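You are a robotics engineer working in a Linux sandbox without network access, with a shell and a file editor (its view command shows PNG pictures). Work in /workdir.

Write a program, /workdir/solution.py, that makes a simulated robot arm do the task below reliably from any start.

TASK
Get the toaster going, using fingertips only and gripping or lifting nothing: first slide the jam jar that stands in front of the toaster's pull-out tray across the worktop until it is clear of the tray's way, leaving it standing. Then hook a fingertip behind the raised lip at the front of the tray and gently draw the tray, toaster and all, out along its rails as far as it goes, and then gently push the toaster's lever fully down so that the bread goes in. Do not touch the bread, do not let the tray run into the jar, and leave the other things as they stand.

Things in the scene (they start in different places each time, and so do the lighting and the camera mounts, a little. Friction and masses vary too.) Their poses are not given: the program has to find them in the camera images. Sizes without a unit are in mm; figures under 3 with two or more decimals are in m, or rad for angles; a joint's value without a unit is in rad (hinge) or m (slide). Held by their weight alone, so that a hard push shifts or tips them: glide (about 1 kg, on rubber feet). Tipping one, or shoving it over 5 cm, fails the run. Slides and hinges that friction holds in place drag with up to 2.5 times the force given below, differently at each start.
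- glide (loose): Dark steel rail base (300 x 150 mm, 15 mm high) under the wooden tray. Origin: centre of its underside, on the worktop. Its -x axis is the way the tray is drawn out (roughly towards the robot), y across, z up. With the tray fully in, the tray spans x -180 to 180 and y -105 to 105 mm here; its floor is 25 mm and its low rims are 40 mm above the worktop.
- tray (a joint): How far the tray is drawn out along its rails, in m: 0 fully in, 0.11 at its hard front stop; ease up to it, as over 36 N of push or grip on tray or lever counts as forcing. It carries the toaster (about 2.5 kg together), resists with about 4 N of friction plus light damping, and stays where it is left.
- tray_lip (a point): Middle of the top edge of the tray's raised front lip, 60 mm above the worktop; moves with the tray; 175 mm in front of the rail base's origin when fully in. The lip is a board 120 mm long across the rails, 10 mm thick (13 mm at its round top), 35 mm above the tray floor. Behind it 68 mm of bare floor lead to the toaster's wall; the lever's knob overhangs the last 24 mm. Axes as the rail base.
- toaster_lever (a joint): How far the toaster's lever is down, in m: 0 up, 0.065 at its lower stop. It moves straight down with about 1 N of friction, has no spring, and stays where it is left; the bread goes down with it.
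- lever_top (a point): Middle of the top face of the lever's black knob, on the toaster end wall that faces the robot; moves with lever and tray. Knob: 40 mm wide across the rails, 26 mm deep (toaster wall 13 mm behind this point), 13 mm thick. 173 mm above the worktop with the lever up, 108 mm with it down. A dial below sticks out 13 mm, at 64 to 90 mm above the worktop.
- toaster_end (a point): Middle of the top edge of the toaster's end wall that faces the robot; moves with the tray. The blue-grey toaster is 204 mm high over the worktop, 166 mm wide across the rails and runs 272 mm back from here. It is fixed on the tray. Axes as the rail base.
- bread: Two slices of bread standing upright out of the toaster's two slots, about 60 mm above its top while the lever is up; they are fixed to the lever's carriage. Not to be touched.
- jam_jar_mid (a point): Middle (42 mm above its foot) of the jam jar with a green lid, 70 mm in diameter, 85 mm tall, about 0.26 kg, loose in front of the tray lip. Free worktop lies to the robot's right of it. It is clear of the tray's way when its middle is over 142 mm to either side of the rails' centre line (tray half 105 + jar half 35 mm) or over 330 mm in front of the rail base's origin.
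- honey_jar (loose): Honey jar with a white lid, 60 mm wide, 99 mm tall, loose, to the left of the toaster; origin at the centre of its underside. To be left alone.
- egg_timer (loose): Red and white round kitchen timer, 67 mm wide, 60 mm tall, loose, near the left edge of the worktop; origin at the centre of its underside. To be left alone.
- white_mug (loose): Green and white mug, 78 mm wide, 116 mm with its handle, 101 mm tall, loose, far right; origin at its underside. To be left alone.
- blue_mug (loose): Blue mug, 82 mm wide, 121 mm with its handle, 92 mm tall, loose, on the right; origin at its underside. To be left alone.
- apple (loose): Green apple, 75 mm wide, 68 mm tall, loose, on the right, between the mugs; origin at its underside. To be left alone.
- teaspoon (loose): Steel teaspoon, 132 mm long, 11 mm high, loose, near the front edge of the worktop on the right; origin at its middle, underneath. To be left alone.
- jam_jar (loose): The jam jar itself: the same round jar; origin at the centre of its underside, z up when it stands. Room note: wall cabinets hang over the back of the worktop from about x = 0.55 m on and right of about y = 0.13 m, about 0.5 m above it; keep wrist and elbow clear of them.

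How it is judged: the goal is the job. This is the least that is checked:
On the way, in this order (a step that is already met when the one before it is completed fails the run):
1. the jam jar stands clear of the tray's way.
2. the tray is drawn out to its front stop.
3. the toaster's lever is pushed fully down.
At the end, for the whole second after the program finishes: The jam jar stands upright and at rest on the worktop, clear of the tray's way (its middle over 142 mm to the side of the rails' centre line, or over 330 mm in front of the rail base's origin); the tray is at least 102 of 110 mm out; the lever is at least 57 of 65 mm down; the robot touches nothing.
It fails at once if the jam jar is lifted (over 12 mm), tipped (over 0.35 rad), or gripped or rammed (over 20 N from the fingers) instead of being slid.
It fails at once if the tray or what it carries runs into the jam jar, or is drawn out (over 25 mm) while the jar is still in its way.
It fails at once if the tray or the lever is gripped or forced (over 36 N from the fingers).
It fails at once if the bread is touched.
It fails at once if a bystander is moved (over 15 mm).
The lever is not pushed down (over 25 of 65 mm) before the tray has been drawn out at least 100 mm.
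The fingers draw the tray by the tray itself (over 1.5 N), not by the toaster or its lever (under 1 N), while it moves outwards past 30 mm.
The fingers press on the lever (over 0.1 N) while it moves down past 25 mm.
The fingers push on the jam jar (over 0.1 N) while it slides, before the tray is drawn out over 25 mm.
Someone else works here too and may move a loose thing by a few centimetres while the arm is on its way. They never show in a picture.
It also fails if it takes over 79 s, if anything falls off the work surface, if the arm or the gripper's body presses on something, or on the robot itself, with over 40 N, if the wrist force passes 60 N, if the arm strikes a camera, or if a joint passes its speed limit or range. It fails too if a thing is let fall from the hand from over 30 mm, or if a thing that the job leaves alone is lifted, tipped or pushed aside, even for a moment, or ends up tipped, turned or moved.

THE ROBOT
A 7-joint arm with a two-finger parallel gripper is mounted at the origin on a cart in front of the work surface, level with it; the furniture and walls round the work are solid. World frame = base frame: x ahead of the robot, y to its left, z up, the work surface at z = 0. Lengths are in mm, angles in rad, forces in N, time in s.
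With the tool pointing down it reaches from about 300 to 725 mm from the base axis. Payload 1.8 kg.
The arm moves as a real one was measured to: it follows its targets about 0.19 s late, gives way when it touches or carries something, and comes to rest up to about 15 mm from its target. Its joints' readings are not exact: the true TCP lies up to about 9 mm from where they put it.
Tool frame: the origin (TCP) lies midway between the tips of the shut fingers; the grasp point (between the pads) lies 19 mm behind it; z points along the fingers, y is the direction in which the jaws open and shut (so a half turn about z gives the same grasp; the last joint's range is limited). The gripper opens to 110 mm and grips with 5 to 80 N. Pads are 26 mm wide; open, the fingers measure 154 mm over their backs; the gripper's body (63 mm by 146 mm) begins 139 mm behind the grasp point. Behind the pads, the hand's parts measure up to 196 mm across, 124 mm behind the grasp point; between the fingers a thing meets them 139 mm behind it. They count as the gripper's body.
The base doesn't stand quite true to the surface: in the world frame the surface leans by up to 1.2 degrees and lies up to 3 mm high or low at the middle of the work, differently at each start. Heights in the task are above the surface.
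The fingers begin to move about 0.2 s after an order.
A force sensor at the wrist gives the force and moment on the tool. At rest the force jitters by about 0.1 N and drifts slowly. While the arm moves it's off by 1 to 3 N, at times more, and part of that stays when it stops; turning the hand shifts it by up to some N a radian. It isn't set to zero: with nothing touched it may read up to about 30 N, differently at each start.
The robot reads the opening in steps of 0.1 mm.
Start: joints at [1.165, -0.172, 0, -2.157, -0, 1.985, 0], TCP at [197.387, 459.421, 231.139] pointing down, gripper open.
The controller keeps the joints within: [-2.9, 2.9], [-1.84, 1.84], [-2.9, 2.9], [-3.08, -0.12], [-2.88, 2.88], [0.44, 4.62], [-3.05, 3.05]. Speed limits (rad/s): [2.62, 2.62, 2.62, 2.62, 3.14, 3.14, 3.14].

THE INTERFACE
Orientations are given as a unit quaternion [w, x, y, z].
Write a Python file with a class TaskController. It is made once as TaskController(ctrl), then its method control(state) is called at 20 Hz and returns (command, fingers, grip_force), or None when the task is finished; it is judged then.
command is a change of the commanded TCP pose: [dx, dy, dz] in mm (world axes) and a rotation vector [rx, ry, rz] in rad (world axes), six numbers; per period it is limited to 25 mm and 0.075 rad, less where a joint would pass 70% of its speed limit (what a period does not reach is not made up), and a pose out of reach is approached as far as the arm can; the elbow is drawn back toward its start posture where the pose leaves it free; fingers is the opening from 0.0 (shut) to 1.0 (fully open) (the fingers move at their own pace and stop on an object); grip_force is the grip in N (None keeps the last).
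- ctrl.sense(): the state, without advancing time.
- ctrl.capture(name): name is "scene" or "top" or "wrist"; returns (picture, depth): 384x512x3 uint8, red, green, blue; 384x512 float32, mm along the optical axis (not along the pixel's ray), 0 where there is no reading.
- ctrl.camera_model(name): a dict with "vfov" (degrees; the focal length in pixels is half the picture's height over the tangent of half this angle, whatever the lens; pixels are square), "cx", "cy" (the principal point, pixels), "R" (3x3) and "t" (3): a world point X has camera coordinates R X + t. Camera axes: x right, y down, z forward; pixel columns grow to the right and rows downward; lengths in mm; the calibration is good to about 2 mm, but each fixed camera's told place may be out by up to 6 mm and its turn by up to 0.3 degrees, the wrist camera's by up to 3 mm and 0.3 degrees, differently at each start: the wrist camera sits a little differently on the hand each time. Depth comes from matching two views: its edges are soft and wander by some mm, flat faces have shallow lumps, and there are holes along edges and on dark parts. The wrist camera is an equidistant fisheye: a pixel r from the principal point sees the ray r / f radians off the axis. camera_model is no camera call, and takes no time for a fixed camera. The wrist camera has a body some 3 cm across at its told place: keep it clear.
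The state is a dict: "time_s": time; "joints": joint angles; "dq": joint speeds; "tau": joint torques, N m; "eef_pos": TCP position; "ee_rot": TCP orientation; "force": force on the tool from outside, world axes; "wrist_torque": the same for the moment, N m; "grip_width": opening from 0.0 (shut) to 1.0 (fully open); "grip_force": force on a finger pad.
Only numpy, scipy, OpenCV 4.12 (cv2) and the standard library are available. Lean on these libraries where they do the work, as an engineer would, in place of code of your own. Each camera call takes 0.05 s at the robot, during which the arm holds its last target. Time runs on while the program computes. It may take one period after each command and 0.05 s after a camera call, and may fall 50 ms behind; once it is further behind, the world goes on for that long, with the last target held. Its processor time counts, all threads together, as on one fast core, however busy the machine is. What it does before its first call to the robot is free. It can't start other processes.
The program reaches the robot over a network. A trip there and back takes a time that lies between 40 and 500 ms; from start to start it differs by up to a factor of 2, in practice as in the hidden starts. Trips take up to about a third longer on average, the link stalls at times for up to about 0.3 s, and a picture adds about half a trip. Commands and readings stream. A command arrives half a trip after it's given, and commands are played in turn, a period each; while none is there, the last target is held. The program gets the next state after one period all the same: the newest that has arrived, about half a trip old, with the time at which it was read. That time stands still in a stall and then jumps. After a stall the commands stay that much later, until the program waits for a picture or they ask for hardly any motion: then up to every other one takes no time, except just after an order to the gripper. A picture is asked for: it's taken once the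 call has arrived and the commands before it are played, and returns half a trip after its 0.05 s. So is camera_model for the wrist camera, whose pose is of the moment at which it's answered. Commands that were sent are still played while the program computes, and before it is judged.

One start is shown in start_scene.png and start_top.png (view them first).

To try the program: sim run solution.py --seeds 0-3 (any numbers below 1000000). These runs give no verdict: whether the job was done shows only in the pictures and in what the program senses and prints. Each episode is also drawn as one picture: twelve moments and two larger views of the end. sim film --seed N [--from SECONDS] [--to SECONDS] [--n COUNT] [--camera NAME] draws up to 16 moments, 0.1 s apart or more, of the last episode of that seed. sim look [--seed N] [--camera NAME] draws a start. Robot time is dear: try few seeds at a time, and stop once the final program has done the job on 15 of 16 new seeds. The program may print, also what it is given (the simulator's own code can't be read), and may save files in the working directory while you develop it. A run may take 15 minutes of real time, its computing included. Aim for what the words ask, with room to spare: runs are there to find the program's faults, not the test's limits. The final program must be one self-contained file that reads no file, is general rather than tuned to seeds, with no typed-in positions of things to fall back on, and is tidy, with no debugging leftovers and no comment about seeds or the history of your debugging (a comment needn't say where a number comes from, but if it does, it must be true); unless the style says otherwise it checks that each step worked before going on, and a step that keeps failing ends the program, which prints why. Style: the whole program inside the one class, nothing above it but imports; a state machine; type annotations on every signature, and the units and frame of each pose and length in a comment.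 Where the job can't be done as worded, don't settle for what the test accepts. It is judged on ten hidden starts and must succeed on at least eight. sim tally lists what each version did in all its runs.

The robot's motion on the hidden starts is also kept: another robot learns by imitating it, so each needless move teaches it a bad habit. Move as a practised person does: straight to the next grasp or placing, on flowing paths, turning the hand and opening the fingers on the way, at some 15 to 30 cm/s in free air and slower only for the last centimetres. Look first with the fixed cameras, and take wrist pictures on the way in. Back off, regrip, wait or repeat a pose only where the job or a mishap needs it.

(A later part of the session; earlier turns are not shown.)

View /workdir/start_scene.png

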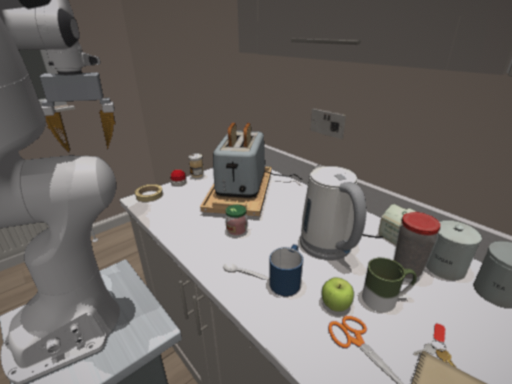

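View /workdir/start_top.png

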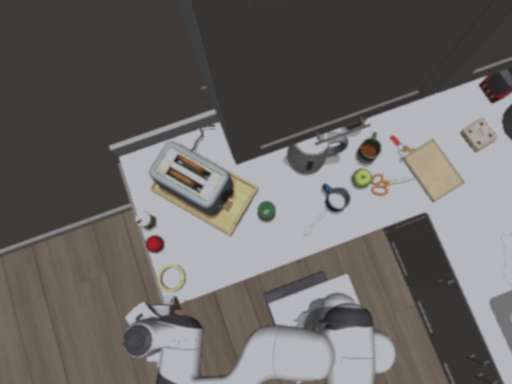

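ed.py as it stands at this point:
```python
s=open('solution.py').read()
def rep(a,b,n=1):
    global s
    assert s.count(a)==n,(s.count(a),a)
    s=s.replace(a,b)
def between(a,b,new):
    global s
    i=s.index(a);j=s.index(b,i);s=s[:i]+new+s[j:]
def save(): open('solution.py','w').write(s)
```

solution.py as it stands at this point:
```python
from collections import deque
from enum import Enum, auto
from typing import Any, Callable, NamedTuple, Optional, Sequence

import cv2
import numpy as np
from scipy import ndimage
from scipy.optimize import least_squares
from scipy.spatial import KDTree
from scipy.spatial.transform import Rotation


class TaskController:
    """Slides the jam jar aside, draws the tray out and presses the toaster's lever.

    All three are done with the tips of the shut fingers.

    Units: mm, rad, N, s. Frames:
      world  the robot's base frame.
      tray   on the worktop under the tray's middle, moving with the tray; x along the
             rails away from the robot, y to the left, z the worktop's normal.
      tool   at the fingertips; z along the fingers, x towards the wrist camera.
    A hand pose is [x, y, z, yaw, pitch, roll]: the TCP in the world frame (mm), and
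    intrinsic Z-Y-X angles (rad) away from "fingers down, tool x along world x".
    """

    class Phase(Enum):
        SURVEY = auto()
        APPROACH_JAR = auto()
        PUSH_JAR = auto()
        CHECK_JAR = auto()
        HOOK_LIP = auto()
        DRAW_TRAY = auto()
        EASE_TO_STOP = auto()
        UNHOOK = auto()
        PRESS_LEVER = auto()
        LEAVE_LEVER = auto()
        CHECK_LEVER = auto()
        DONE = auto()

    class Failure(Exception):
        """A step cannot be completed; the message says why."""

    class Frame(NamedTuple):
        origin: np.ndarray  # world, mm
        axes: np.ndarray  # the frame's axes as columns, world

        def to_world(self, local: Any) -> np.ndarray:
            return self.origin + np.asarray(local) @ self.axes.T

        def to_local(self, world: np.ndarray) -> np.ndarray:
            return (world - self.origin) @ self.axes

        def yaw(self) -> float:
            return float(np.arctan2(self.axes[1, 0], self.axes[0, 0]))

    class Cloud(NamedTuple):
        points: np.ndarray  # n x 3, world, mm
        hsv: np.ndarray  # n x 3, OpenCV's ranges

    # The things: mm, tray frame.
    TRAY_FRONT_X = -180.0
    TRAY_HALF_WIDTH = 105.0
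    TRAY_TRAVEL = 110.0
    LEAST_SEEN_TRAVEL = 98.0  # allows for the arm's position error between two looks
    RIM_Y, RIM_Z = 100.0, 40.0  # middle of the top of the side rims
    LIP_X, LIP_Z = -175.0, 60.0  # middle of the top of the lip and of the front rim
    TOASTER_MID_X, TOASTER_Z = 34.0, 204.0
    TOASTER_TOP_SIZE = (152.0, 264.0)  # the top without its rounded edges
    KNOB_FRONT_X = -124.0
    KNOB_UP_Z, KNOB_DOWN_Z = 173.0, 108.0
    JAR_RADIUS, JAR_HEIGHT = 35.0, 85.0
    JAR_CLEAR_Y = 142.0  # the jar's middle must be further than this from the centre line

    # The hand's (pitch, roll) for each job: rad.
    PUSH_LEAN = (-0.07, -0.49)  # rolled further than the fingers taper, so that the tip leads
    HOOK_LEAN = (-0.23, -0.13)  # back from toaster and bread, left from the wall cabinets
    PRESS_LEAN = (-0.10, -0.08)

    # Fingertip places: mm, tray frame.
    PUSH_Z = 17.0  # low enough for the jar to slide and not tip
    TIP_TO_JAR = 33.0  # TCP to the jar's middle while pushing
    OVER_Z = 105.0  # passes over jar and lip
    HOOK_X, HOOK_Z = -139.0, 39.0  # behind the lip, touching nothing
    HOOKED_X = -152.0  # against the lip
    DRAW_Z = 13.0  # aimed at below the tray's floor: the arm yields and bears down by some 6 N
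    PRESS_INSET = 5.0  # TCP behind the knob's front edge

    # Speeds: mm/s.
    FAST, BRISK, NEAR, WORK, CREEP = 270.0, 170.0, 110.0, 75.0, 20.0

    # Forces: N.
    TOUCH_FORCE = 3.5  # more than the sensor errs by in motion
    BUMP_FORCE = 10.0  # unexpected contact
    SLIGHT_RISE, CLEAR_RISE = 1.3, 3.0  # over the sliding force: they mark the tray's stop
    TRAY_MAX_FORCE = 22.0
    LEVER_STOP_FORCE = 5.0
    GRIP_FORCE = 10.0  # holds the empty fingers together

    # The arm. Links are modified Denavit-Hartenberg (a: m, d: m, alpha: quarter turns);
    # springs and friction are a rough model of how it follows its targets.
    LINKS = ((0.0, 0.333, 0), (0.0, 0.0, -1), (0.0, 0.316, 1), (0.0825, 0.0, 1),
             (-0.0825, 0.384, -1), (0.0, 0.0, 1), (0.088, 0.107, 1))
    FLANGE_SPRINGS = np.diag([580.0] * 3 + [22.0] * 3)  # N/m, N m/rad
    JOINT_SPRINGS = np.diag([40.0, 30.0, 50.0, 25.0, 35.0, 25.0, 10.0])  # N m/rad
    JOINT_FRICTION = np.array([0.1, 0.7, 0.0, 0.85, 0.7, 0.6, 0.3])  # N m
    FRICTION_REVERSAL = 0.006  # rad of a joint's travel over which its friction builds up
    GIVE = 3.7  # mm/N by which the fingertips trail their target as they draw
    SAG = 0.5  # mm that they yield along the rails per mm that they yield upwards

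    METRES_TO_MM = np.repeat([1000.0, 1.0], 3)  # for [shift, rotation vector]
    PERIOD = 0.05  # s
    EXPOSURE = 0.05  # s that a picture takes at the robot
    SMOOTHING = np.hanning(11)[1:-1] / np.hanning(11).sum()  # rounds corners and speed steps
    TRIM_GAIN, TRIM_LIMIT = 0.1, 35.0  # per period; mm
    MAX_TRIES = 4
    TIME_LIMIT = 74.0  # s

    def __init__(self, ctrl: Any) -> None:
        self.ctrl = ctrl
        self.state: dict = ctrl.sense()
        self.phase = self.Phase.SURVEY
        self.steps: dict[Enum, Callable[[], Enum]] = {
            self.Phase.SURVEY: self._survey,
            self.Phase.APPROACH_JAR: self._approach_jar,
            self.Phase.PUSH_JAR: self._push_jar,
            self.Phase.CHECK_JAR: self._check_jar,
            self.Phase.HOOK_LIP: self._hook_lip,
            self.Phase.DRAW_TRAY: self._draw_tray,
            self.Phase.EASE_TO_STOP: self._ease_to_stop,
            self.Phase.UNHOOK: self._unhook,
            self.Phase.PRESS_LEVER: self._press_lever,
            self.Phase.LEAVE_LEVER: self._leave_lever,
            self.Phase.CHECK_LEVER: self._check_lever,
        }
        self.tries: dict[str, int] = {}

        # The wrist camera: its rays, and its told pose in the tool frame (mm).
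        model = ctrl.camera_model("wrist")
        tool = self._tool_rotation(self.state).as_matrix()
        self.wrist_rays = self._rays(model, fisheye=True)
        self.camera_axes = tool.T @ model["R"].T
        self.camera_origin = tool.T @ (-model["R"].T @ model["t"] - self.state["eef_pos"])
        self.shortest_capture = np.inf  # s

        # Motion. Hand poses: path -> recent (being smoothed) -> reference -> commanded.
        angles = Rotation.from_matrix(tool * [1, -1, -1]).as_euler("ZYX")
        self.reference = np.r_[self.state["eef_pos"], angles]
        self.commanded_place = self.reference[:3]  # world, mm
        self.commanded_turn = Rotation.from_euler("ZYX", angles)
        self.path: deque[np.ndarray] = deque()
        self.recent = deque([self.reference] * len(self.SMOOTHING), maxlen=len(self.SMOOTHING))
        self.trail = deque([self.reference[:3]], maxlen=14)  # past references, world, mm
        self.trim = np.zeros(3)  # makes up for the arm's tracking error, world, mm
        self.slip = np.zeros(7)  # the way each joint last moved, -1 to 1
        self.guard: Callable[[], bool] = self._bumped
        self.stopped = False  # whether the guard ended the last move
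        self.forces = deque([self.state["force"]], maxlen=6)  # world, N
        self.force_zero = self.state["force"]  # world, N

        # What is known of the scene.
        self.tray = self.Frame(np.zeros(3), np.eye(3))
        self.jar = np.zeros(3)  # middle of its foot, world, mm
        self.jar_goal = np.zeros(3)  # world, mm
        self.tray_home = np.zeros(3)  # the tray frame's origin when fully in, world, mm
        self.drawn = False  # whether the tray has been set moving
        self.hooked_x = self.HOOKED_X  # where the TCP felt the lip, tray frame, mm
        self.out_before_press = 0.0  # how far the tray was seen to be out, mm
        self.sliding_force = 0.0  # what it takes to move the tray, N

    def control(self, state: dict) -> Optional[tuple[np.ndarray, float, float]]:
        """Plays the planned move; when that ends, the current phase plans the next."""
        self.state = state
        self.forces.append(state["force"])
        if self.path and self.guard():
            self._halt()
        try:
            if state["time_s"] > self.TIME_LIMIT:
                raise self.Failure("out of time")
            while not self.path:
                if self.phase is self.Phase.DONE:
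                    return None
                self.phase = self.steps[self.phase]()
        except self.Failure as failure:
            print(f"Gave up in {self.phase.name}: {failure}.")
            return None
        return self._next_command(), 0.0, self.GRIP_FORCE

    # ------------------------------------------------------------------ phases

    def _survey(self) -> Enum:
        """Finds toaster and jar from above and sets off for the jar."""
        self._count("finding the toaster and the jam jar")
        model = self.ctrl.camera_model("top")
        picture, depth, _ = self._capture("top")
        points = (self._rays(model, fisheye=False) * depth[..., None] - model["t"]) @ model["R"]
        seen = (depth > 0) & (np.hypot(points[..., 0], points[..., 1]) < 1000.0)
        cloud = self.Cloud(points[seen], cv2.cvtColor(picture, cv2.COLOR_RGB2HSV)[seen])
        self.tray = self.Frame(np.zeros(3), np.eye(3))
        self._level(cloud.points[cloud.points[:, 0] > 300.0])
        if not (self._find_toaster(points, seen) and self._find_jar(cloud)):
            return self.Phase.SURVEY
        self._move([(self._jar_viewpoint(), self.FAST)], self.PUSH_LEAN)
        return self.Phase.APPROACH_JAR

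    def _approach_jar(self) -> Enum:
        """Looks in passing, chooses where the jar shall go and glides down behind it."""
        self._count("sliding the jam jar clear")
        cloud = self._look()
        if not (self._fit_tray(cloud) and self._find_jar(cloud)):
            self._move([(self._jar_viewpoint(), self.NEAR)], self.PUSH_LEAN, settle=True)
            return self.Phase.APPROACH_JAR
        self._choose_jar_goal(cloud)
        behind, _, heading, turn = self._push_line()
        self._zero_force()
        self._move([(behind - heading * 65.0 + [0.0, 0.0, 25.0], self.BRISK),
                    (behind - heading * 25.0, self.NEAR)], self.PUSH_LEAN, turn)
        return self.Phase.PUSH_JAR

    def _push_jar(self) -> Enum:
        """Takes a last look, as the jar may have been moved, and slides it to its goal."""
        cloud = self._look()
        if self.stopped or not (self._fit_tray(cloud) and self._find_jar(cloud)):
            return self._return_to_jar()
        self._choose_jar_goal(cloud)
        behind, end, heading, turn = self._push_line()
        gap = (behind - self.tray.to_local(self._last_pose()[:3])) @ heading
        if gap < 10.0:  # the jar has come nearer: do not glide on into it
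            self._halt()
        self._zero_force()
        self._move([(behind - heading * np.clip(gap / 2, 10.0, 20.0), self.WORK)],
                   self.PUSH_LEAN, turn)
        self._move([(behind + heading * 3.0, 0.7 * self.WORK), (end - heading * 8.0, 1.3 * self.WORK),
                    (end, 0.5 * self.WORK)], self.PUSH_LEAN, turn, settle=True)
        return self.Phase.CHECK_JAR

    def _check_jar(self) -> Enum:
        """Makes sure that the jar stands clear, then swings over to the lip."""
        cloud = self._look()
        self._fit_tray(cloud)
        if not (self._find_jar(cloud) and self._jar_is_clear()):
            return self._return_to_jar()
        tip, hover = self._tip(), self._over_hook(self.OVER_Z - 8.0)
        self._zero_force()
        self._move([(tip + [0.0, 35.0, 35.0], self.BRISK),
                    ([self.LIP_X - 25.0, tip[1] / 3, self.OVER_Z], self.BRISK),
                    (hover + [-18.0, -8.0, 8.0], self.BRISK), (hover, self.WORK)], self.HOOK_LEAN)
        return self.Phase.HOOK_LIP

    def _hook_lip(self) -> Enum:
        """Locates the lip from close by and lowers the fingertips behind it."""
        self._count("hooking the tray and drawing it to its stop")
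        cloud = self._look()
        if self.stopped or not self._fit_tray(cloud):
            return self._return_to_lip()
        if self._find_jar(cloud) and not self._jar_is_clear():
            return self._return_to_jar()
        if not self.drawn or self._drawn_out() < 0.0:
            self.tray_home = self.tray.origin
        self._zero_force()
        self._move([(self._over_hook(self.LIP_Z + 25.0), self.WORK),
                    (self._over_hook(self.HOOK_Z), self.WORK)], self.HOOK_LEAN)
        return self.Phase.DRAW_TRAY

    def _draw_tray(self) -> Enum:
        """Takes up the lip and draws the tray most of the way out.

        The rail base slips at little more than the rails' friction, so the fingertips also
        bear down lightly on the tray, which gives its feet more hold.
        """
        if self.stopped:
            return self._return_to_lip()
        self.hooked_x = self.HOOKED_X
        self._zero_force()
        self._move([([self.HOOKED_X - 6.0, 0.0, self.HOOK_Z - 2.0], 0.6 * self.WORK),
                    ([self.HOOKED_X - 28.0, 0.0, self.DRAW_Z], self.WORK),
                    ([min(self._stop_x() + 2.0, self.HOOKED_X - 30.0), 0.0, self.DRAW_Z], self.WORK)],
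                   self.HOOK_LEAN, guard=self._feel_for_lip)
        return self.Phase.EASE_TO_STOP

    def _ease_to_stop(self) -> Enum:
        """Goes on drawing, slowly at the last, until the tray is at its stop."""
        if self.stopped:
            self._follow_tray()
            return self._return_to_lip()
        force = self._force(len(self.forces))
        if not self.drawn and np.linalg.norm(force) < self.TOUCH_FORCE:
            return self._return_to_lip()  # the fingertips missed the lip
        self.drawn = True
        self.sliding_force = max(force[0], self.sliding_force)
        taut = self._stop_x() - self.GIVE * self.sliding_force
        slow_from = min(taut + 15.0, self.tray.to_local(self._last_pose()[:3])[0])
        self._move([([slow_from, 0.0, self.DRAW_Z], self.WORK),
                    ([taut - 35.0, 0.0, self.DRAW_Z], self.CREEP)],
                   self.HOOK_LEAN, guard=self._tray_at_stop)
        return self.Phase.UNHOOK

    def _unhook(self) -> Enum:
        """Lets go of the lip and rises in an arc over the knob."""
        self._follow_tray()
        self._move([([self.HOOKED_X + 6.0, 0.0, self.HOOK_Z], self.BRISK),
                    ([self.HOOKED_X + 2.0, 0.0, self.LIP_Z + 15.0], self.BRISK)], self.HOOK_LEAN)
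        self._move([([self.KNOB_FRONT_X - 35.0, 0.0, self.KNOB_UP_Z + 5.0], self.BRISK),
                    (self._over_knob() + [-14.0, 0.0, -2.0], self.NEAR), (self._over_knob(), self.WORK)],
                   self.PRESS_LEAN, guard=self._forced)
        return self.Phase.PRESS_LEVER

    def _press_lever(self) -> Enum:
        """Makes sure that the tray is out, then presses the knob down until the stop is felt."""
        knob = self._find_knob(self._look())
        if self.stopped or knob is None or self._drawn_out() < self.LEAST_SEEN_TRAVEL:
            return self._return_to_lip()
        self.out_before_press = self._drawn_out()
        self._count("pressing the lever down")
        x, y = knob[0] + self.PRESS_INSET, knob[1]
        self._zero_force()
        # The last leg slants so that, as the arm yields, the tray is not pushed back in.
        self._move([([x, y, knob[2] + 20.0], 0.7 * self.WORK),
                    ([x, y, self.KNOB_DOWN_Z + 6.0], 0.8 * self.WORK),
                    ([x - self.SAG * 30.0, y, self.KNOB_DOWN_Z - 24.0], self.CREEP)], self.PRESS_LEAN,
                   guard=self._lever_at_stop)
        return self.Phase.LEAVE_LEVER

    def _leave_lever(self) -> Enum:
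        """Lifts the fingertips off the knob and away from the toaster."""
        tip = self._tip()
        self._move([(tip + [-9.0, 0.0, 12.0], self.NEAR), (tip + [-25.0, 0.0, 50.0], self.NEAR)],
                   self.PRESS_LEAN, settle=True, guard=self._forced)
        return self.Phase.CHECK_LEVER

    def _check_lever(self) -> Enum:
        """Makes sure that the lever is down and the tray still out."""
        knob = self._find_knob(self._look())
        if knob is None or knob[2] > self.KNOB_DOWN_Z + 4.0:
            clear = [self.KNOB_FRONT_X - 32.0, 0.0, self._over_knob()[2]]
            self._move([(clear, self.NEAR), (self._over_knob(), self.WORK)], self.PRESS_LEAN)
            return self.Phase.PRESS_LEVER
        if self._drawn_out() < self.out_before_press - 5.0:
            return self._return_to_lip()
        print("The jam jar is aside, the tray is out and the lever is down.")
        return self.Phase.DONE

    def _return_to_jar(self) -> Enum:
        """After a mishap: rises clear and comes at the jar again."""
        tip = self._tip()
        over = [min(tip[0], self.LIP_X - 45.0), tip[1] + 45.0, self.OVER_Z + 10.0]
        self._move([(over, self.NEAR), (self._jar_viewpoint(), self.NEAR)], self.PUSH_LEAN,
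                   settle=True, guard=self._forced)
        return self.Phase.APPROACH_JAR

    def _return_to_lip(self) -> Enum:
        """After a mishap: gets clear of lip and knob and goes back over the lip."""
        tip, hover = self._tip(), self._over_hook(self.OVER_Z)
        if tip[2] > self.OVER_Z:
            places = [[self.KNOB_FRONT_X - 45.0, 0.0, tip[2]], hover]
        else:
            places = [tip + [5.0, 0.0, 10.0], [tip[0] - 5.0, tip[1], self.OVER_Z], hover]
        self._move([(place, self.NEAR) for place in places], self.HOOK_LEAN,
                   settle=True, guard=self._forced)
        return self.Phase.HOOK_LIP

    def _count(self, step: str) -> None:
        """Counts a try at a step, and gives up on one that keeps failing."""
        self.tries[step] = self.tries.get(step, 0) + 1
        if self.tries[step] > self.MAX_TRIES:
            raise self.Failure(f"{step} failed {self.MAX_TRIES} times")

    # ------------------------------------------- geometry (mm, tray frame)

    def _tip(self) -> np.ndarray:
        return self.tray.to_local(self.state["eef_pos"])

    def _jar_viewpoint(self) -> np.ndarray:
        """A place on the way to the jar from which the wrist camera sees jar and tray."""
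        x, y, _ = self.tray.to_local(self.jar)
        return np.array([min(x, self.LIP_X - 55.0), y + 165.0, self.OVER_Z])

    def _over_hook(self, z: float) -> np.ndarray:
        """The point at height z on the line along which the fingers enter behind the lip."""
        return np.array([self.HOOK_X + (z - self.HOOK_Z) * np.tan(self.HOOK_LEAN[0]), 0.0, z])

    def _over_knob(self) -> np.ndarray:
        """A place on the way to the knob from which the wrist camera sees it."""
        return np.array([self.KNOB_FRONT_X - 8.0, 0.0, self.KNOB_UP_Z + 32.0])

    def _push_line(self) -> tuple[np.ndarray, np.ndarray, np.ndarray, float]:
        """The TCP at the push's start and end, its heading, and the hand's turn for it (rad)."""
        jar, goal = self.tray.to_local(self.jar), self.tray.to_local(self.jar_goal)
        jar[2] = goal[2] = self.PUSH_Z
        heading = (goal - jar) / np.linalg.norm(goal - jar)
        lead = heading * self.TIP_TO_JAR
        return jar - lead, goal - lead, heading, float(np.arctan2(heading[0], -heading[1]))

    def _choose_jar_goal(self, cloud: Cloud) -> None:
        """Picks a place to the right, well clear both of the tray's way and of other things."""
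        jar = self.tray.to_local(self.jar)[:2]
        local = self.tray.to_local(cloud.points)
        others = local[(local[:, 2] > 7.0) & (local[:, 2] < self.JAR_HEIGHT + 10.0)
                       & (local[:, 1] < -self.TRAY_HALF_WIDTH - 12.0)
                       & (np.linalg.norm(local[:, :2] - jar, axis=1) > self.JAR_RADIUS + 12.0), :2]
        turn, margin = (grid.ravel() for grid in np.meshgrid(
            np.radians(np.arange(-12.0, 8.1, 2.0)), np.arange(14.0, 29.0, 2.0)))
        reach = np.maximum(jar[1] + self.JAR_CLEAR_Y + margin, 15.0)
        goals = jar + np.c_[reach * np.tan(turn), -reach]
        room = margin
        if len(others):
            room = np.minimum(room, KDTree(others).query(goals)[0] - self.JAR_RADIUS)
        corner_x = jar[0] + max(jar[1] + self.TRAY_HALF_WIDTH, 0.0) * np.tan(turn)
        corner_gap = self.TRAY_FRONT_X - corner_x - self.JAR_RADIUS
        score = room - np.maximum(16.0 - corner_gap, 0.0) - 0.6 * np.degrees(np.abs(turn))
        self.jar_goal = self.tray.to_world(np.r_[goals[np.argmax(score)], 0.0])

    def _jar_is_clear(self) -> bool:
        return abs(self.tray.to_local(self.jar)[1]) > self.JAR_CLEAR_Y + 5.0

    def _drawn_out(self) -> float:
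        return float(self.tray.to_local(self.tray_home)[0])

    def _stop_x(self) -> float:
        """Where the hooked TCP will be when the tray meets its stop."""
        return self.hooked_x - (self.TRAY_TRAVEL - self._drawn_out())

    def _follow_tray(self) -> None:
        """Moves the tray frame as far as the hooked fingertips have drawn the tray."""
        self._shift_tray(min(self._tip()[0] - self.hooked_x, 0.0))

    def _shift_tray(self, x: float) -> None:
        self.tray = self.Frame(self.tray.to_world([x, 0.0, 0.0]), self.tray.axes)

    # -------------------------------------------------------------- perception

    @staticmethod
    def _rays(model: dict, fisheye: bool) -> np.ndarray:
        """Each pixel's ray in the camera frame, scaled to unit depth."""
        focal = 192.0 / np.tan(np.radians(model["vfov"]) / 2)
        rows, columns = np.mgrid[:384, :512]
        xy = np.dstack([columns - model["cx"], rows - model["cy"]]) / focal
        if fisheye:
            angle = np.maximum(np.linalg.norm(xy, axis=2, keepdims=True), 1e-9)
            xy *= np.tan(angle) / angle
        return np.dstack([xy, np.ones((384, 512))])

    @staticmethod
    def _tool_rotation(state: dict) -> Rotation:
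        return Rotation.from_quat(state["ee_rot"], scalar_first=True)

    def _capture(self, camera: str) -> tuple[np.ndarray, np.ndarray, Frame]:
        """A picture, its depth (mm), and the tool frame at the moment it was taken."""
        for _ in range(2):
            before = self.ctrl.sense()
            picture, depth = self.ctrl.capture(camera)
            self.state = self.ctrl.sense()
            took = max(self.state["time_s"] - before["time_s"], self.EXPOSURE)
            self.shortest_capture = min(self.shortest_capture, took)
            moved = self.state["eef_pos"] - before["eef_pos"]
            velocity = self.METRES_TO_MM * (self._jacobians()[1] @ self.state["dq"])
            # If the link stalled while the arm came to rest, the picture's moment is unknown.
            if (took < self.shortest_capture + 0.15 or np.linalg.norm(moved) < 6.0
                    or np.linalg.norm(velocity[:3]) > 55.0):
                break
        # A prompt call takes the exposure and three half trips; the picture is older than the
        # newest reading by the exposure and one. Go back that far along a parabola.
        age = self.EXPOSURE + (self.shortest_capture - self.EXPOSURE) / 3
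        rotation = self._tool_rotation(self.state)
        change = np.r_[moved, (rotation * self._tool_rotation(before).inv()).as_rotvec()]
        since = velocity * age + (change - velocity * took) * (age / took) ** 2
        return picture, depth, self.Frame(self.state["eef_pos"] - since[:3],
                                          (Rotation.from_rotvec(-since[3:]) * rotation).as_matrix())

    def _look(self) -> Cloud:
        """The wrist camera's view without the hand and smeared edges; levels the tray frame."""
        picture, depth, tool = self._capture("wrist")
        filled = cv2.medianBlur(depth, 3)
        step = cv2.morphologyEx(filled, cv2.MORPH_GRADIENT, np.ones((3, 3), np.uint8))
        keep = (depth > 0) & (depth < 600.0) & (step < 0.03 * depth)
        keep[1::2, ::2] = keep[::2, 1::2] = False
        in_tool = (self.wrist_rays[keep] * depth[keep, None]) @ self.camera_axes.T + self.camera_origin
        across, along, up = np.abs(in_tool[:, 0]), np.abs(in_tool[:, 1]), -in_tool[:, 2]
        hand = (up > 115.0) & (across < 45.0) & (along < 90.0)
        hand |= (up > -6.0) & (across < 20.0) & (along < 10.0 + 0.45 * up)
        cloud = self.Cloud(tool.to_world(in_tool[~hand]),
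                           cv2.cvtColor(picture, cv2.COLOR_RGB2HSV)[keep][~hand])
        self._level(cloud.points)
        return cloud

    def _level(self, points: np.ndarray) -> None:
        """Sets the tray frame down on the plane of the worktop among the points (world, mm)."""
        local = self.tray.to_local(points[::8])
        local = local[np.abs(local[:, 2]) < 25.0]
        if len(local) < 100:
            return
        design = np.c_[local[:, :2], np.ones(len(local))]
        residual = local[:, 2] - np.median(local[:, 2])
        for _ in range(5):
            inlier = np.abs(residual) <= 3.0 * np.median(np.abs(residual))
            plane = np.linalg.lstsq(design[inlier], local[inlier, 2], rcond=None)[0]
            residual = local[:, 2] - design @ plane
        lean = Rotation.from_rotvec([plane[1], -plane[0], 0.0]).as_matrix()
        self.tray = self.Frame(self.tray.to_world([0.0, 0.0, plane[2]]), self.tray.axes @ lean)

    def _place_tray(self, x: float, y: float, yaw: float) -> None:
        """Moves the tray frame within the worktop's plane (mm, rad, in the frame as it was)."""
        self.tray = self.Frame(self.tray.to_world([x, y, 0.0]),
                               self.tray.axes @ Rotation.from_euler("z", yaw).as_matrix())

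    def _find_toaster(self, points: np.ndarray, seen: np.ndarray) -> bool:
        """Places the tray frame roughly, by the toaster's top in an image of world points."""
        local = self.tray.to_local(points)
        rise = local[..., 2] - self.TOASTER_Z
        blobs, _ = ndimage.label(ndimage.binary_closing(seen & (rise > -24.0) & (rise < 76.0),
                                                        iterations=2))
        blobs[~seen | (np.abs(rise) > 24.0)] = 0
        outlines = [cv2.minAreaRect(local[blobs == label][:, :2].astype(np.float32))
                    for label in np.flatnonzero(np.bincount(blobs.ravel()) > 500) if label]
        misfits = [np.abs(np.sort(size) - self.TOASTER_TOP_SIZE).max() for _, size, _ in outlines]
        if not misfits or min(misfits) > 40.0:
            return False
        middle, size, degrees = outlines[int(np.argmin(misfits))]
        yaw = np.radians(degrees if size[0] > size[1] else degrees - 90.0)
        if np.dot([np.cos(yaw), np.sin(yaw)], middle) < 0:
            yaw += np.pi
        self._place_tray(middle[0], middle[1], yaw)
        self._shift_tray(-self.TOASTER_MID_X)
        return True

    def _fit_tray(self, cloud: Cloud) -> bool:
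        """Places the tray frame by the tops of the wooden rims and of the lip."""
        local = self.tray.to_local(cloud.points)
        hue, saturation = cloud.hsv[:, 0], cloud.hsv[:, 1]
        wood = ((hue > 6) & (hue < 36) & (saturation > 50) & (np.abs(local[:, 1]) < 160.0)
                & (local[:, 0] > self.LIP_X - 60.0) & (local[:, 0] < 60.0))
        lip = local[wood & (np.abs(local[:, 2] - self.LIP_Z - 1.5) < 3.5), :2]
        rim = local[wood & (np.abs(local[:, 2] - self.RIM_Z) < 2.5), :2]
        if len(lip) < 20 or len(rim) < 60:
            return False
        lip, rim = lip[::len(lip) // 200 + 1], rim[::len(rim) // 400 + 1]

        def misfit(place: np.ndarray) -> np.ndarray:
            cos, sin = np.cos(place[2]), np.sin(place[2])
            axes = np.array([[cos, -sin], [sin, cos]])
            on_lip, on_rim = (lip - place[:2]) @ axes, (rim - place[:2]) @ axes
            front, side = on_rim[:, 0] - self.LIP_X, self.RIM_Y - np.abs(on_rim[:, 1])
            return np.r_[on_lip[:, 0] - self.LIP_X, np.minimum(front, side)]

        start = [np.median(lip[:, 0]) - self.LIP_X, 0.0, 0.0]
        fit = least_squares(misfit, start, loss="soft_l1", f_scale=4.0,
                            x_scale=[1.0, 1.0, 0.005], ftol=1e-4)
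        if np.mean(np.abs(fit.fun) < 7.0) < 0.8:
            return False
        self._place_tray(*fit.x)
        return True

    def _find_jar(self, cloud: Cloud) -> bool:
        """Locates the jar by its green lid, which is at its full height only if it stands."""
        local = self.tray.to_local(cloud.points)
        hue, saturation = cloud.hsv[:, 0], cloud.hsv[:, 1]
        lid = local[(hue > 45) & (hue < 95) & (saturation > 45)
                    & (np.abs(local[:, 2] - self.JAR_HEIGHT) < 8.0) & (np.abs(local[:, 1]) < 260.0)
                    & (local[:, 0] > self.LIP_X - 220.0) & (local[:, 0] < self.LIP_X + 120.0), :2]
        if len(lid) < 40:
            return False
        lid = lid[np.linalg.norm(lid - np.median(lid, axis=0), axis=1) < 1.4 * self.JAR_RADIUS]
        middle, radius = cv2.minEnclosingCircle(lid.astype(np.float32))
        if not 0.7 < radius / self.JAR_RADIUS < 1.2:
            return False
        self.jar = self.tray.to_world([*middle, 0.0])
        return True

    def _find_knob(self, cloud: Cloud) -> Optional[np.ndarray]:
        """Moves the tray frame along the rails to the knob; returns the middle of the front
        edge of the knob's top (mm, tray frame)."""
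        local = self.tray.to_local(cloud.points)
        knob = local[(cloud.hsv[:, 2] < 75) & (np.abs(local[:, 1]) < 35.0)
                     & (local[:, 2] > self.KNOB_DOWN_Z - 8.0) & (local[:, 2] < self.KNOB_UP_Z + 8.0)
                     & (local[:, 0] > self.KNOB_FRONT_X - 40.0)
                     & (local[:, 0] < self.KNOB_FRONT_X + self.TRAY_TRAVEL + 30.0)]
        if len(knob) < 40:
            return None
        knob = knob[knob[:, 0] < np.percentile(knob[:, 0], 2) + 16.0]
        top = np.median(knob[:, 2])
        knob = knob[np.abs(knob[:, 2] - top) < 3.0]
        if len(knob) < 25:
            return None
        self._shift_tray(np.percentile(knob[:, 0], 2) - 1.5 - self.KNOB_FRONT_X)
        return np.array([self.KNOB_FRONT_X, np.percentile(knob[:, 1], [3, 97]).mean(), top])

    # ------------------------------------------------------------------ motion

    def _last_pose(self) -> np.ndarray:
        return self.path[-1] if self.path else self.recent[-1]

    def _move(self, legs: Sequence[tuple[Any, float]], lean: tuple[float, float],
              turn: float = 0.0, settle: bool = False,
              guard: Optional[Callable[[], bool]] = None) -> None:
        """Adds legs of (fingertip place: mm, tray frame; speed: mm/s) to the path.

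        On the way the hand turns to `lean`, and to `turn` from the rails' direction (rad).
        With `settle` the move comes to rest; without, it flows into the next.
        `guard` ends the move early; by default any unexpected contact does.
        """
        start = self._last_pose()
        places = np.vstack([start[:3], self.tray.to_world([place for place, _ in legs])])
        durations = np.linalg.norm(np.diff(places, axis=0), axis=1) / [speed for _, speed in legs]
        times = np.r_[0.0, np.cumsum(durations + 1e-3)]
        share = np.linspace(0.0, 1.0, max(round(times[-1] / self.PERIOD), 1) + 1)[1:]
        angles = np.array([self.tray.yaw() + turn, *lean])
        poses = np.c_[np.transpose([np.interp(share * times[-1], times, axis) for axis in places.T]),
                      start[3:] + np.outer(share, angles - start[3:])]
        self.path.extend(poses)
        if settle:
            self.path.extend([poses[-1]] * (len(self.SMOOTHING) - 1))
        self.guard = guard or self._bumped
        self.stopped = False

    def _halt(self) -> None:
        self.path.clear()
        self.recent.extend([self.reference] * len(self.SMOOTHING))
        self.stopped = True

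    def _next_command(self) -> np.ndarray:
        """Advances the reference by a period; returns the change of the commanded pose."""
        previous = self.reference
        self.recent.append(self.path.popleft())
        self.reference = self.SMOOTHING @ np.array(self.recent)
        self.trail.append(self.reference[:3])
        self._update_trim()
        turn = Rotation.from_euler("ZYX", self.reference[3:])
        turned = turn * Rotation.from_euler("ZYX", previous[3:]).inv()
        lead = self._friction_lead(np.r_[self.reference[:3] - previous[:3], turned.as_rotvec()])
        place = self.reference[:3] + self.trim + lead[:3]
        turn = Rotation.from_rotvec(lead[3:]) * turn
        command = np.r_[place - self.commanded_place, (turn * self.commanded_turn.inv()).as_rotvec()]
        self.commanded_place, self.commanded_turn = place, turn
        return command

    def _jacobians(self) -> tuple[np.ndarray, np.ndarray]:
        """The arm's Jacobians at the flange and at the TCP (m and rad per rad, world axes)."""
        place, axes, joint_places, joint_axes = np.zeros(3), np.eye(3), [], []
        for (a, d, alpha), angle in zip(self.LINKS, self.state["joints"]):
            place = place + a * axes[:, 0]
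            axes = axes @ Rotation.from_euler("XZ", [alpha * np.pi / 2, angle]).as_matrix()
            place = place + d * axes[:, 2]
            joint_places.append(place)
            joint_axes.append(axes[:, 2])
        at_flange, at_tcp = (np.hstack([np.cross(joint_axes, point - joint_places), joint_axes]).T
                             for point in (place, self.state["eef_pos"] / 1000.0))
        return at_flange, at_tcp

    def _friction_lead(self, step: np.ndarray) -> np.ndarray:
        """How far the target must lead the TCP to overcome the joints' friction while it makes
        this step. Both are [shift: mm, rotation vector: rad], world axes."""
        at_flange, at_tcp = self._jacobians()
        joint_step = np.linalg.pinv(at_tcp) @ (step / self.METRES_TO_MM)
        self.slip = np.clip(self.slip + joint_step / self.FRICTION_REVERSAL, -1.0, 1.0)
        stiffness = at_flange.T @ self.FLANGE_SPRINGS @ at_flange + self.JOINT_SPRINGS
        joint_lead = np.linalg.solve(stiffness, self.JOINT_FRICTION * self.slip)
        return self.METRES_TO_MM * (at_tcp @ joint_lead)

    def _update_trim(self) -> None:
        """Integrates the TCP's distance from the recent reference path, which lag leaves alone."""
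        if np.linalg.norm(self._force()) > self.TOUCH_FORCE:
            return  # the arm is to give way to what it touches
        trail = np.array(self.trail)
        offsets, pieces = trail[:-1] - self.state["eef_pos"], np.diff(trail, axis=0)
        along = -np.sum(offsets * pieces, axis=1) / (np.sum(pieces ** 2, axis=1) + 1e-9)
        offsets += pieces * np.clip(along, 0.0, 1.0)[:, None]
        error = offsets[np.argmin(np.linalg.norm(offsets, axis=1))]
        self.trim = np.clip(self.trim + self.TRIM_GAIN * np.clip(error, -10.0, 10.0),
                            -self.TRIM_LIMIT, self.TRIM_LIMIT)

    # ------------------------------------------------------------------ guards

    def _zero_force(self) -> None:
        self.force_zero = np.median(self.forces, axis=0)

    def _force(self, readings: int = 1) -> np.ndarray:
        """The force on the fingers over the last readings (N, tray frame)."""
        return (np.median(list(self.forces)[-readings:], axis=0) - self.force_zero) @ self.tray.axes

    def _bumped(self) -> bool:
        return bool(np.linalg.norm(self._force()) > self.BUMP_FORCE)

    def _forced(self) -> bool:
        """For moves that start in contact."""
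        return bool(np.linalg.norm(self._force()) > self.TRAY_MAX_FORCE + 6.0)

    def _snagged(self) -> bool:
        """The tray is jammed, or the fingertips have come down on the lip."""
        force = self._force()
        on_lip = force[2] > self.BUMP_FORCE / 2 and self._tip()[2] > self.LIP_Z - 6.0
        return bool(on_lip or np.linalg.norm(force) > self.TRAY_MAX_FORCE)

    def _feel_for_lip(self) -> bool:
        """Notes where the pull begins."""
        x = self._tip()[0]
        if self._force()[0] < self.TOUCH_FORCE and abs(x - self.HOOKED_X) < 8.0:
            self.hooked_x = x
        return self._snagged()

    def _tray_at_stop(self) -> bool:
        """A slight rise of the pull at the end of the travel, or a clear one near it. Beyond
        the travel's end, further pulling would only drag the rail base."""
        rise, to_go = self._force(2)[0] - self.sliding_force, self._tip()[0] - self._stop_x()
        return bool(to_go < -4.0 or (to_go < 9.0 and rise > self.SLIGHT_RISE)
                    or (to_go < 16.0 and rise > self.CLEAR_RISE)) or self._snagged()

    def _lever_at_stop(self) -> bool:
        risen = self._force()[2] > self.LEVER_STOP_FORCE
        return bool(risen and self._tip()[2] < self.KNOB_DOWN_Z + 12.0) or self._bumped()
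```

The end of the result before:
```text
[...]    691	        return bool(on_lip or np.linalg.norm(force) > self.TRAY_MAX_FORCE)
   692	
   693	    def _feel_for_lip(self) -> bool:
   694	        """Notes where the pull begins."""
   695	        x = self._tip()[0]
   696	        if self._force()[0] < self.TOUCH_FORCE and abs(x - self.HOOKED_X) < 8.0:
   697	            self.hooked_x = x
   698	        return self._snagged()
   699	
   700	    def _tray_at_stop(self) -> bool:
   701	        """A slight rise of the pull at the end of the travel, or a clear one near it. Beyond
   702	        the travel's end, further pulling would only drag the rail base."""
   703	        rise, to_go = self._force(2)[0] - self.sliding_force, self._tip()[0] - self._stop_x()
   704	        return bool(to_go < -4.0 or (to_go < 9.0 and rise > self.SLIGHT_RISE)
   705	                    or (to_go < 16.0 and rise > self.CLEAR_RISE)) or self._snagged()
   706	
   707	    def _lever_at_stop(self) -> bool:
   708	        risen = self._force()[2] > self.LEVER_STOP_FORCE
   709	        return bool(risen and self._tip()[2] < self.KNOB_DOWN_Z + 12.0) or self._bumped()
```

```bash
cd /workdir; python3 - <<'E'
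from ed import *
rep("self.slip","self.joint_ways",4)
rep("        self.joint_ways = np.clip(self.joint_ways + joint_step / self.FRICTION_REVERSAL, -1.0, 1.0)\n","        self.joint_ways = np.clip(self.joint_ways + joint_step / self.FRICTION_REVERSAL, -1, 1)\n")
rep("    # ------------------------------------------------------------------ phases\n","    # Phases. Each plans a move and returns the phase that follows it.\n    # Places and offsets are in mm, in the tray frame.\n")
rep("    # ------------------------------------------- geometry (mm, tray frame)\n","    # Geometry. Places and lengths are in mm, in the tray frame.\n")
rep("    # -------------------------------------------------------------- perception\n","    # Perception. Lengths are in mm; `local` points are in the tray frame.\n")
rep("    # ------------------------------------------------------------------ motion\n","    # Motion.\n")
rep("    # ------------------------------------------------------------------ guards\n","    # Guards: true ends the move. Forces are in N and places in mm, in the tray frame.\n")
rep('''        self._move([(behind + heading * 3.0, 0.7 * self.WORK), (end - heading * 8.0, 1.3 * self.WORK),
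''','''        self._move([(behind + heading * 3.0, 0.7 * self.WORK),
                    (end - heading * 8.0, 1.3 * self.WORK),
''')
rep('''        self._zero_force()
        self._move([([self.HOOKED_X - 6.0''','''        near_stop = min(self._stop_x() + 2.0, self.HOOKED_X - 30.0)
        self._zero_force()
        self._move([([self.HOOKED_X - 6.0''')
rep("[min(self._stop_x() + 2.0, self.HOOKED_X - 30.0), 0.0","[near_stop, 0.0")
rep('''self.NEAR), (self._over_knob(), self.WORK)],
                   self.PRESS_LEAN, guard''','''self.NEAR),
                    (self._over_knob(), self.WORK)], self.PRESS_LEAN, guard''')
rep('''self.CREEP)], self.PRESS_LEAN,
                   guard''','''self.CREEP)],
                   self.PRESS_LEAN, guard''')
rep('''        in_tool = (self.wrist_rays[keep] * depth[keep, None]) @ self.camera_axes.T + self.camera_origin
''','''        in_tool = self.camera.to_world(self.wrist_rays[keep] * depth[keep, None])
''')
rep("        in_tool = self.camera.to_world(self.wrist_rays[keep] * depth[keep, None])\n","        in_camera = self.wrist_rays[keep] * depth[keep, None]\n        in_tool = in_camera @ self.camera_axes.T + self.camera_origin\n")
rep("keep[::2, 1::2] = False\n","keep[::2, 1::2] = False  # half of the pixels are enough\n")
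rep("(along < 90.0)\n","(along < 90.0)  # the gripper's body\n")
rep("0.45 * up)\n","0.45 * up)  # the fingers\n")
rep('''        poses = np.c_[np.transpose([np.interp(share * times[-1], times, axis) for axis in places.T]),
                      start[3:] + np.outer(share, angles - start[3:])]
''','''        track = np.transpose([np.interp(share * times[-1], times, axis) for axis in places.T])
        poses = np.c_[track, start[3:] + np.outer(share, angles - start[3:])]
''')
rep('''        command = np.r_[place - self.commanded_place, (turn * self.commanded_turn.inv()).as_rotvec()]
''','''        command = np.r_[place - self.commanded_place,
                        (turn * self.commanded_turn.inv()).as_rotvec()]
''')
rep('"""Integrates the TCP\'s distance from the recent reference path, which lag leaves alone."""','"""Integrates the TCP\'s offset from the recent reference path, so lag does not count."""')
rep('''        self._shift_tray(np.percentile(knob[:, 0], 2) - 1.5 - self.KNOB_FRONT_X)
''','''        front = np.percentile(knob[:, 0], 2) - 1.5  # the very edge is dropped as smeared
        self._shift_tray(front - self.KNOB_FRONT_X)
''')
rep('''        knob = self._find_knob(self._look())
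        if knob is None or knob[2]''','''        cloud = self._look()
        knob = self._find_knob(cloud)
        if knob is None or knob[2]''')
rep('''        print("The jam jar is aside, the tray is out and the lever is down.")
''','''        self._find_jar(cloud)
        if abs(self.tray.to_local(self.jar)[1]) < self.JAR_CLEAR_Y:
            raise self.Failure("the jam jar has been moved up against the drawn tray")
        print(f"Done: jar {abs(self.tray.to_local(self.jar)[1]):.0f} mm from the centre line, "
              f"tray drawn by {self._drawn_out():.0f} mm, "
              f"lever {self.KNOB_UP_Z - knob[2]:.0f} mm down.")
''')
rep('"""Makes sure that the lever is down and the tray still out."""','"""Makes sure that the lever is down, the tray still out and the jar still clear."""')
rep("    def _last_pose(self) -> np.ndarray:\n",'    def _last_pose(self) -> np.ndarray:\n        """The hand pose at which the planned path ends."""\n')
rep("    def _halt(self) -> None:\n",'    def _halt(self) -> None:\n        """Drops the rest of the path."""\n')
rep("    def _drawn_out(self) -> float:\n",'    def _drawn_out(self) -> float:\n        """How far the tray has come out."""\n')
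rep("# the tray frame's origin when fully in, world, mm","# the tray frame's origin before the draw, world, mm")
save()
E
awk 'length>100{print FILENAME": "FNR}' solution.py; sed -n 275,475p solution.py; sim run solution.py --seeds 100-103
```

```text
        self.hooked_x = self.HOOKED_X
        near_stop = min(self._stop_x() + 2.0, self.HOOKED_X - 30.0)
        self._zero_force()
        self._move([([self.HOOKED_X - 6.0, 0.0, self.HOOK_Z - 2.0], 0.6 * self.WORK),
                    ([self.HOOKED_X - 28.0, 0.0, self.DRAW_Z], self.WORK),
                    ([near_stop, 0.0, self.DRAW_Z], self.WORK)],
                   self.HOOK_LEAN, guard=self._feel_for_lip)
        return self.Phase.EASE_TO_STOP

    def _ease_to_stop(self) -> Enum:
        """Goes on drawing, slowly at the last, until the tray is at its stop."""
        if self.stopped:
            self._follow_tray()
            return self._return_to_lip()
        force = self._force(len(self.forces))
        if not self.drawn and np.linalg.norm(force) < self.TOUCH_FORCE:
            return self._return_to_lip()  # the fingertips missed the lip
        self.drawn = True
        self.sliding_force = max(force[0], self.sliding_force)
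        taut = self._stop_x() - self.GIVE * self.sliding_force
        slow_from = min(taut + 15.0, self.tray.to_local(self._last_pose()[:3])[0])
        self._move([([slow_from, 0.0, self.DRAW_Z], self.WORK),
                    ([taut - 35.0, 0.0, self.DRAW_Z], self.CREEP)],
                   self.HOOK_LEAN, guard=self._tray_at_stop)
        return self.Phase.UNHOOK

    def _unhook(self) -> Enum:
        """Lets go of the lip and rises in an arc over the knob."""
        self._follow_tray()
        self._move([([self.HOOKED_X + 6.0, 0.0, self.HOOK_Z], self.BRISK),
                    ([self.HOOKED_X + 2.0, 0.0, self.LIP_Z + 15.0], self.BRISK)], self.HOOK_LEAN)
        self._move([([self.KNOB_FRONT_X - 35.0, 0.0, self.KNOB_UP_Z + 5.0], self.BRISK),
                    (self._over_knob() + [-14.0, 0.0, -2.0], self.NEAR),
                    (self._over_knob(), self.WORK)], self.PRESS_LEAN, guard=self._forced)
        return self.Phase.PRESS_LEVER

    def _press_lever(self) -> Enum:
        """Makes sure that the tray is out, then presses the knob down until the stop is felt."""
        knob = self._find_knob(self._look())
        if self.stopped or knob is None or self._drawn_out() < self.LEAST_SEEN_TRAVEL:
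            return self._return_to_lip()
        self.out_before_press = self._drawn_out()
        self._count("pressing the lever down")
        x, y = knob[0] + self.PRESS_INSET, knob[1]
        self._zero_force()
        # The last leg slants so that, as the arm yields, the tray is not pushed back in.
        self._move([([x, y, knob[2] + 20.0], 0.7 * self.WORK),
                    ([x, y, self.KNOB_DOWN_Z + 6.0], 0.8 * self.WORK),
                    ([x - self.SAG * 30.0, y, self.KNOB_DOWN_Z - 24.0], self.CREEP)],
                   self.PRESS_LEAN, guard=self._lever_at_stop)
        return self.Phase.LEAVE_LEVER

    def _leave_lever(self) -> Enum:
        """Lifts the fingertips off the knob and away from the toaster."""
        tip = self._tip()
        self._move([(tip + [-9.0, 0.0, 12.0], self.NEAR), (tip + [-25.0, 0.0, 50.0], self.NEAR)],
                   self.PRESS_LEAN, settle=True, guard=self._forced)
        return self.Phase.CHECK_LEVER

    def _check_lever(self) -> Enum:
        """Makes sure that the lever is down, the tray still out and the jar still clear."""
        cloud = self._look()
        knob = self._find_knob(cloud)
        if knob is None or knob[2] > self.KNOB_DOWN_Z + 4.0:
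            clear = [self.KNOB_FRONT_X - 32.0, 0.0, self._over_knob()[2]]
            self._move([(clear, self.NEAR), (self._over_knob(), self.WORK)], self.PRESS_LEAN)
            return self.Phase.PRESS_LEVER
        if self._drawn_out() < self.out_before_press - 5.0:
            return self._return_to_lip()
        self._find_jar(cloud)
        if abs(self.tray.to_local(self.jar)[1]) < self.JAR_CLEAR_Y:
            raise self.Failure("the jam jar has been moved up against the drawn tray")
        print(f"Done: jar {abs(self.tray.to_local(self.jar)[1]):.0f} mm from the centre line, "
              f"tray drawn by {self._drawn_out():.0f} mm, "
              f"lever {self.KNOB_UP_Z - knob[2]:.0f} mm down.")
        return self.Phase.DONE

    def _return_to_jar(self) -> Enum:
        """After a mishap: rises clear and comes at the jar again."""
        tip = self._tip()
        over = [min(tip[0], self.LIP_X - 45.0), tip[1] + 45.0, self.OVER_Z + 10.0]
        self._move([(over, self.NEAR), (self._jar_viewpoint(), self.NEAR)], self.PUSH_LEAN,
                   settle=True, guard=self._forced)
        return self.Phase.APPROACH_JAR

    def _return_to_lip(self) -> Enum:
        """After a mishap: gets clear of lip and knob and goes back over the lip."""
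        tip, hover = self._tip(), self._over_hook(self.OVER_Z)
        if tip[2] > self.OVER_Z:
            places = [[self.KNOB_FRONT_X - 45.0, 0.0, tip[2]], hover]
        else:
            places = [tip + [5.0, 0.0, 10.0], [tip[0] - 5.0, tip[1], self.OVER_Z], hover]
        self._move([(place, self.NEAR) for place in places], self.HOOK_LEAN,
                   settle=True, guard=self._forced)
        return self.Phase.HOOK_LIP

    def _count(self, step: str) -> None:
        """Counts a try at a step, and gives up on one that keeps failing."""
        self.tries[step] = self.tries.get(step, 0) + 1
        if self.tries[step] > self.MAX_TRIES:
            raise self.Failure(f"{step} failed {self.MAX_TRIES} times")

    # Geometry. Places and lengths are in mm, in the tray frame.

    def _tip(self) -> np.ndarray:
        return self.tray.to_local(self.state["eef_pos"])

    def _jar_viewpoint(self) -> np.ndarray:
        """A place on the way to the jar from which the wrist camera sees jar and tray."""
        x, y, _ = self.tray.to_local(self.jar)
        return np.array([min(x, self.LIP_X - 55.0), y + 165.0, self.OVER_Z])

    def _over_hook(self, z: float) -> np.ndarray:
        """The point at height z on the line along which the fingers enter behind the lip."""
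        return np.array([self.HOOK_X + (z - self.HOOK_Z) * np.tan(self.HOOK_LEAN[0]), 0.0, z])

    def _over_knob(self) -> np.ndarray:
        """A place on the way to the knob from which the wrist camera sees it."""
        return np.array([self.KNOB_FRONT_X - 8.0, 0.0, self.KNOB_UP_Z + 32.0])

    def _push_line(self) -> tuple[np.ndarray, np.ndarray, np.ndarray, float]:
        """The TCP at the push's start and end, its heading, and the hand's turn for it (rad)."""
        jar, goal = self.tray.to_local(self.jar), self.tray.to_local(self.jar_goal)
        jar[2] = goal[2] = self.PUSH_Z
        heading = (goal - jar) / np.linalg.norm(goal - jar)
        lead = heading * self.TIP_TO_JAR
        return jar - lead, goal - lead, heading, float(np.arctan2(heading[0], -heading[1]))

    def _choose_jar_goal(self, cloud: Cloud) -> None:
        """Picks a place to the right, well clear both of the tray's way and of other things."""
        jar = self.tray.to_local(self.jar)[:2]
        local = self.tray.to_local(cloud.points)
        others = local[(local[:, 2] > 7.0) & (local[:, 2] < self.JAR_HEIGHT + 10.0)
                       & (local[:, 1] < -self.TRAY_HALF_WIDTH - 12.0)
                       & (np.linalg.norm(local[:, :2] - jar, axis=1) > self.JAR_RADIUS + 12.0), :2]
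        turn, margin = (grid.ravel() for grid in np.meshgrid(
            np.radians(np.arange(-12.0, 8.1, 2.0)), np.arange(14.0, 29.0, 2.0)))
        reach = np.maximum(jar[1] + self.JAR_CLEAR_Y + margin, 15.0)
        goals = jar + np.c_[reach * np.tan(turn), -reach]
        room = margin
        if len(others):
            room = np.minimum(room, KDTree(others).query(goals)[0] - self.JAR_RADIUS)
        corner_x = jar[0] + max(jar[1] + self.TRAY_HALF_WIDTH, 0.0) * np.tan(turn)
        corner_gap = self.TRAY_FRONT_X - corner_x - self.JAR_RADIUS
        score = room - np.maximum(16.0 - corner_gap, 0.0) - 0.6 * np.degrees(np.abs(turn))
        self.jar_goal = self.tray.to_world(np.r_[goals[np.argmax(score)], 0.0])

    def _jar_is_clear(self) -> bool:
        return abs(self.tray.to_local(self.jar)[1]) > self.JAR_CLEAR_Y + 5.0

    def _drawn_out(self) -> float:
        """How far the tray has come out."""
        return float(self.tray.to_local(self.tray_home)[0])

    def _stop_x(self) -> float:
        """Where the hooked TCP will be when the tray meets its stop."""
        return self.hooked_x - (self.TRAY_TRAVEL - self._drawn_out())

    def _follow_tray(self) -> None:
        """Moves the tray frame as far as the hooked fingertips have drawn the tray."""
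        self._shift_tray(min(self._tip()[0] - self.hooked_x, 0.0))

    def _shift_tray(self, x: float) -> None:
        self.tray = self.Frame(self.tray.to_world([x, 0.0, 0.0]), self.tray.axes)

    # Perception. Lengths are in mm; `local` points are in the tray frame.

    @staticmethod
    def _rays(model: dict, fisheye: bool) -> np.ndarray:
        """Each pixel's ray in the camera frame, scaled to unit depth."""
        focal = 192.0 / np.tan(np.radians(model["vfov"]) / 2)
        rows, columns = np.mgrid[:384, :512]
        xy = np.dstack([columns - model["cx"], rows - model["cy"]]) / focal
        if fisheye:
            angle = np.maximum(np.linalg.norm(xy, axis=2, keepdims=True), 1e-9)
            xy *= np.tan(angle) / angle
        return np.dstack([xy, np.ones((384, 512))])

    @staticmethod
    def _tool_rotation(state: dict) -> Rotation:
        return Rotation.from_quat(state["ee_rot"], scalar_first=True)

    def _capture(self, camera: str) -> tuple[np.ndarray, np.ndarray, Frame]:
        """A picture, its depth (mm), and the tool frame at the moment it was taken."""
        for _ in range(2):
            before = self.ctrl.sense()
            picture, depth = self.ctrl.capture(camera)
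            self.state = self.ctrl.sense()
            took = max(self.state["time_s"] - before["time_s"], self.EXPOSURE)
            self.shortest_capture = min(self.shortest_capture, took)
            moved = self.state["eef_pos"] - before["eef_pos"]
            velocity = self.METRES_TO_MM * (self._jacobians()[1] @ self.state["dq"])
            # If the link stalled while the arm came to rest, the picture's moment is unknown.
            if (took < self.shortest_capture + 0.15 or np.linalg.norm(moved) < 6.0
                    or np.linalg.norm(velocity[:3]) > 55.0):
                break
        # A prompt call takes the exposure and three half trips; the picture is older than the
        # newest reading by the exposure and one. Go back that far along a parabola.
        age = self.EXPOSURE + (self.shortest_capture - self.EXPOSURE) / 3
        rotation = self._tool_rotation(self.state)
        change = np.r_[moved, (rotation * self._tool_rotation(before).inv()).as_rotvec()]
seed 100: ran (17.72 s)
  peaks (forces smoothed over 0.04 s; joint_speed as a share of its limit): {'wrist_N': 13.42, 'joint_speed': 0.28}
  printed:
    Done: jar 178 mm from the centre line, tray drawn by 104 mm, lever 65 mm down.
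seed 101: ran (18.58 s)
  peaks (forces smoothed over 0.04 s; joint_speed as a share of its limit): {'wrist_N': 12.67, 'joint_speed': 0.27}
  printed:
    Done: jar 172 mm from the centre line, tray drawn by 108 mm, lever 65 mm down.
seed 102: ran (18.18 s)
  peaks (forces smoothed over 0.04 s; joint_speed as a share of its limit): {'wrist_N': 8.5, 'joint_speed': 0.3}
  printed:
    Done: jar 175 mm from the centre line, tray drawn by 106 mm, lever 65 mm down.
seed 103: ran (18.1 s)
  peaks (forces smoothed over 0.04 s; joint_speed as a share of its limit): {'wrist_N': 12.57, 'joint_speed': 0.33}
  printed:
    Done: jar 177 mm from the centre line, tray drawn by 107 mm, lever 65 mm down.
seed 100 drawn, picture: /workdir/pics/film_31_100.png
seed 101 drawn, picture: /workdir/pics/film_31_101.png
seed 102 drawn, picture: /workdir/pics/film_31_102.png
seed 103 drawn, picture: /workdir/pics/film_31_103.png
4 run
```

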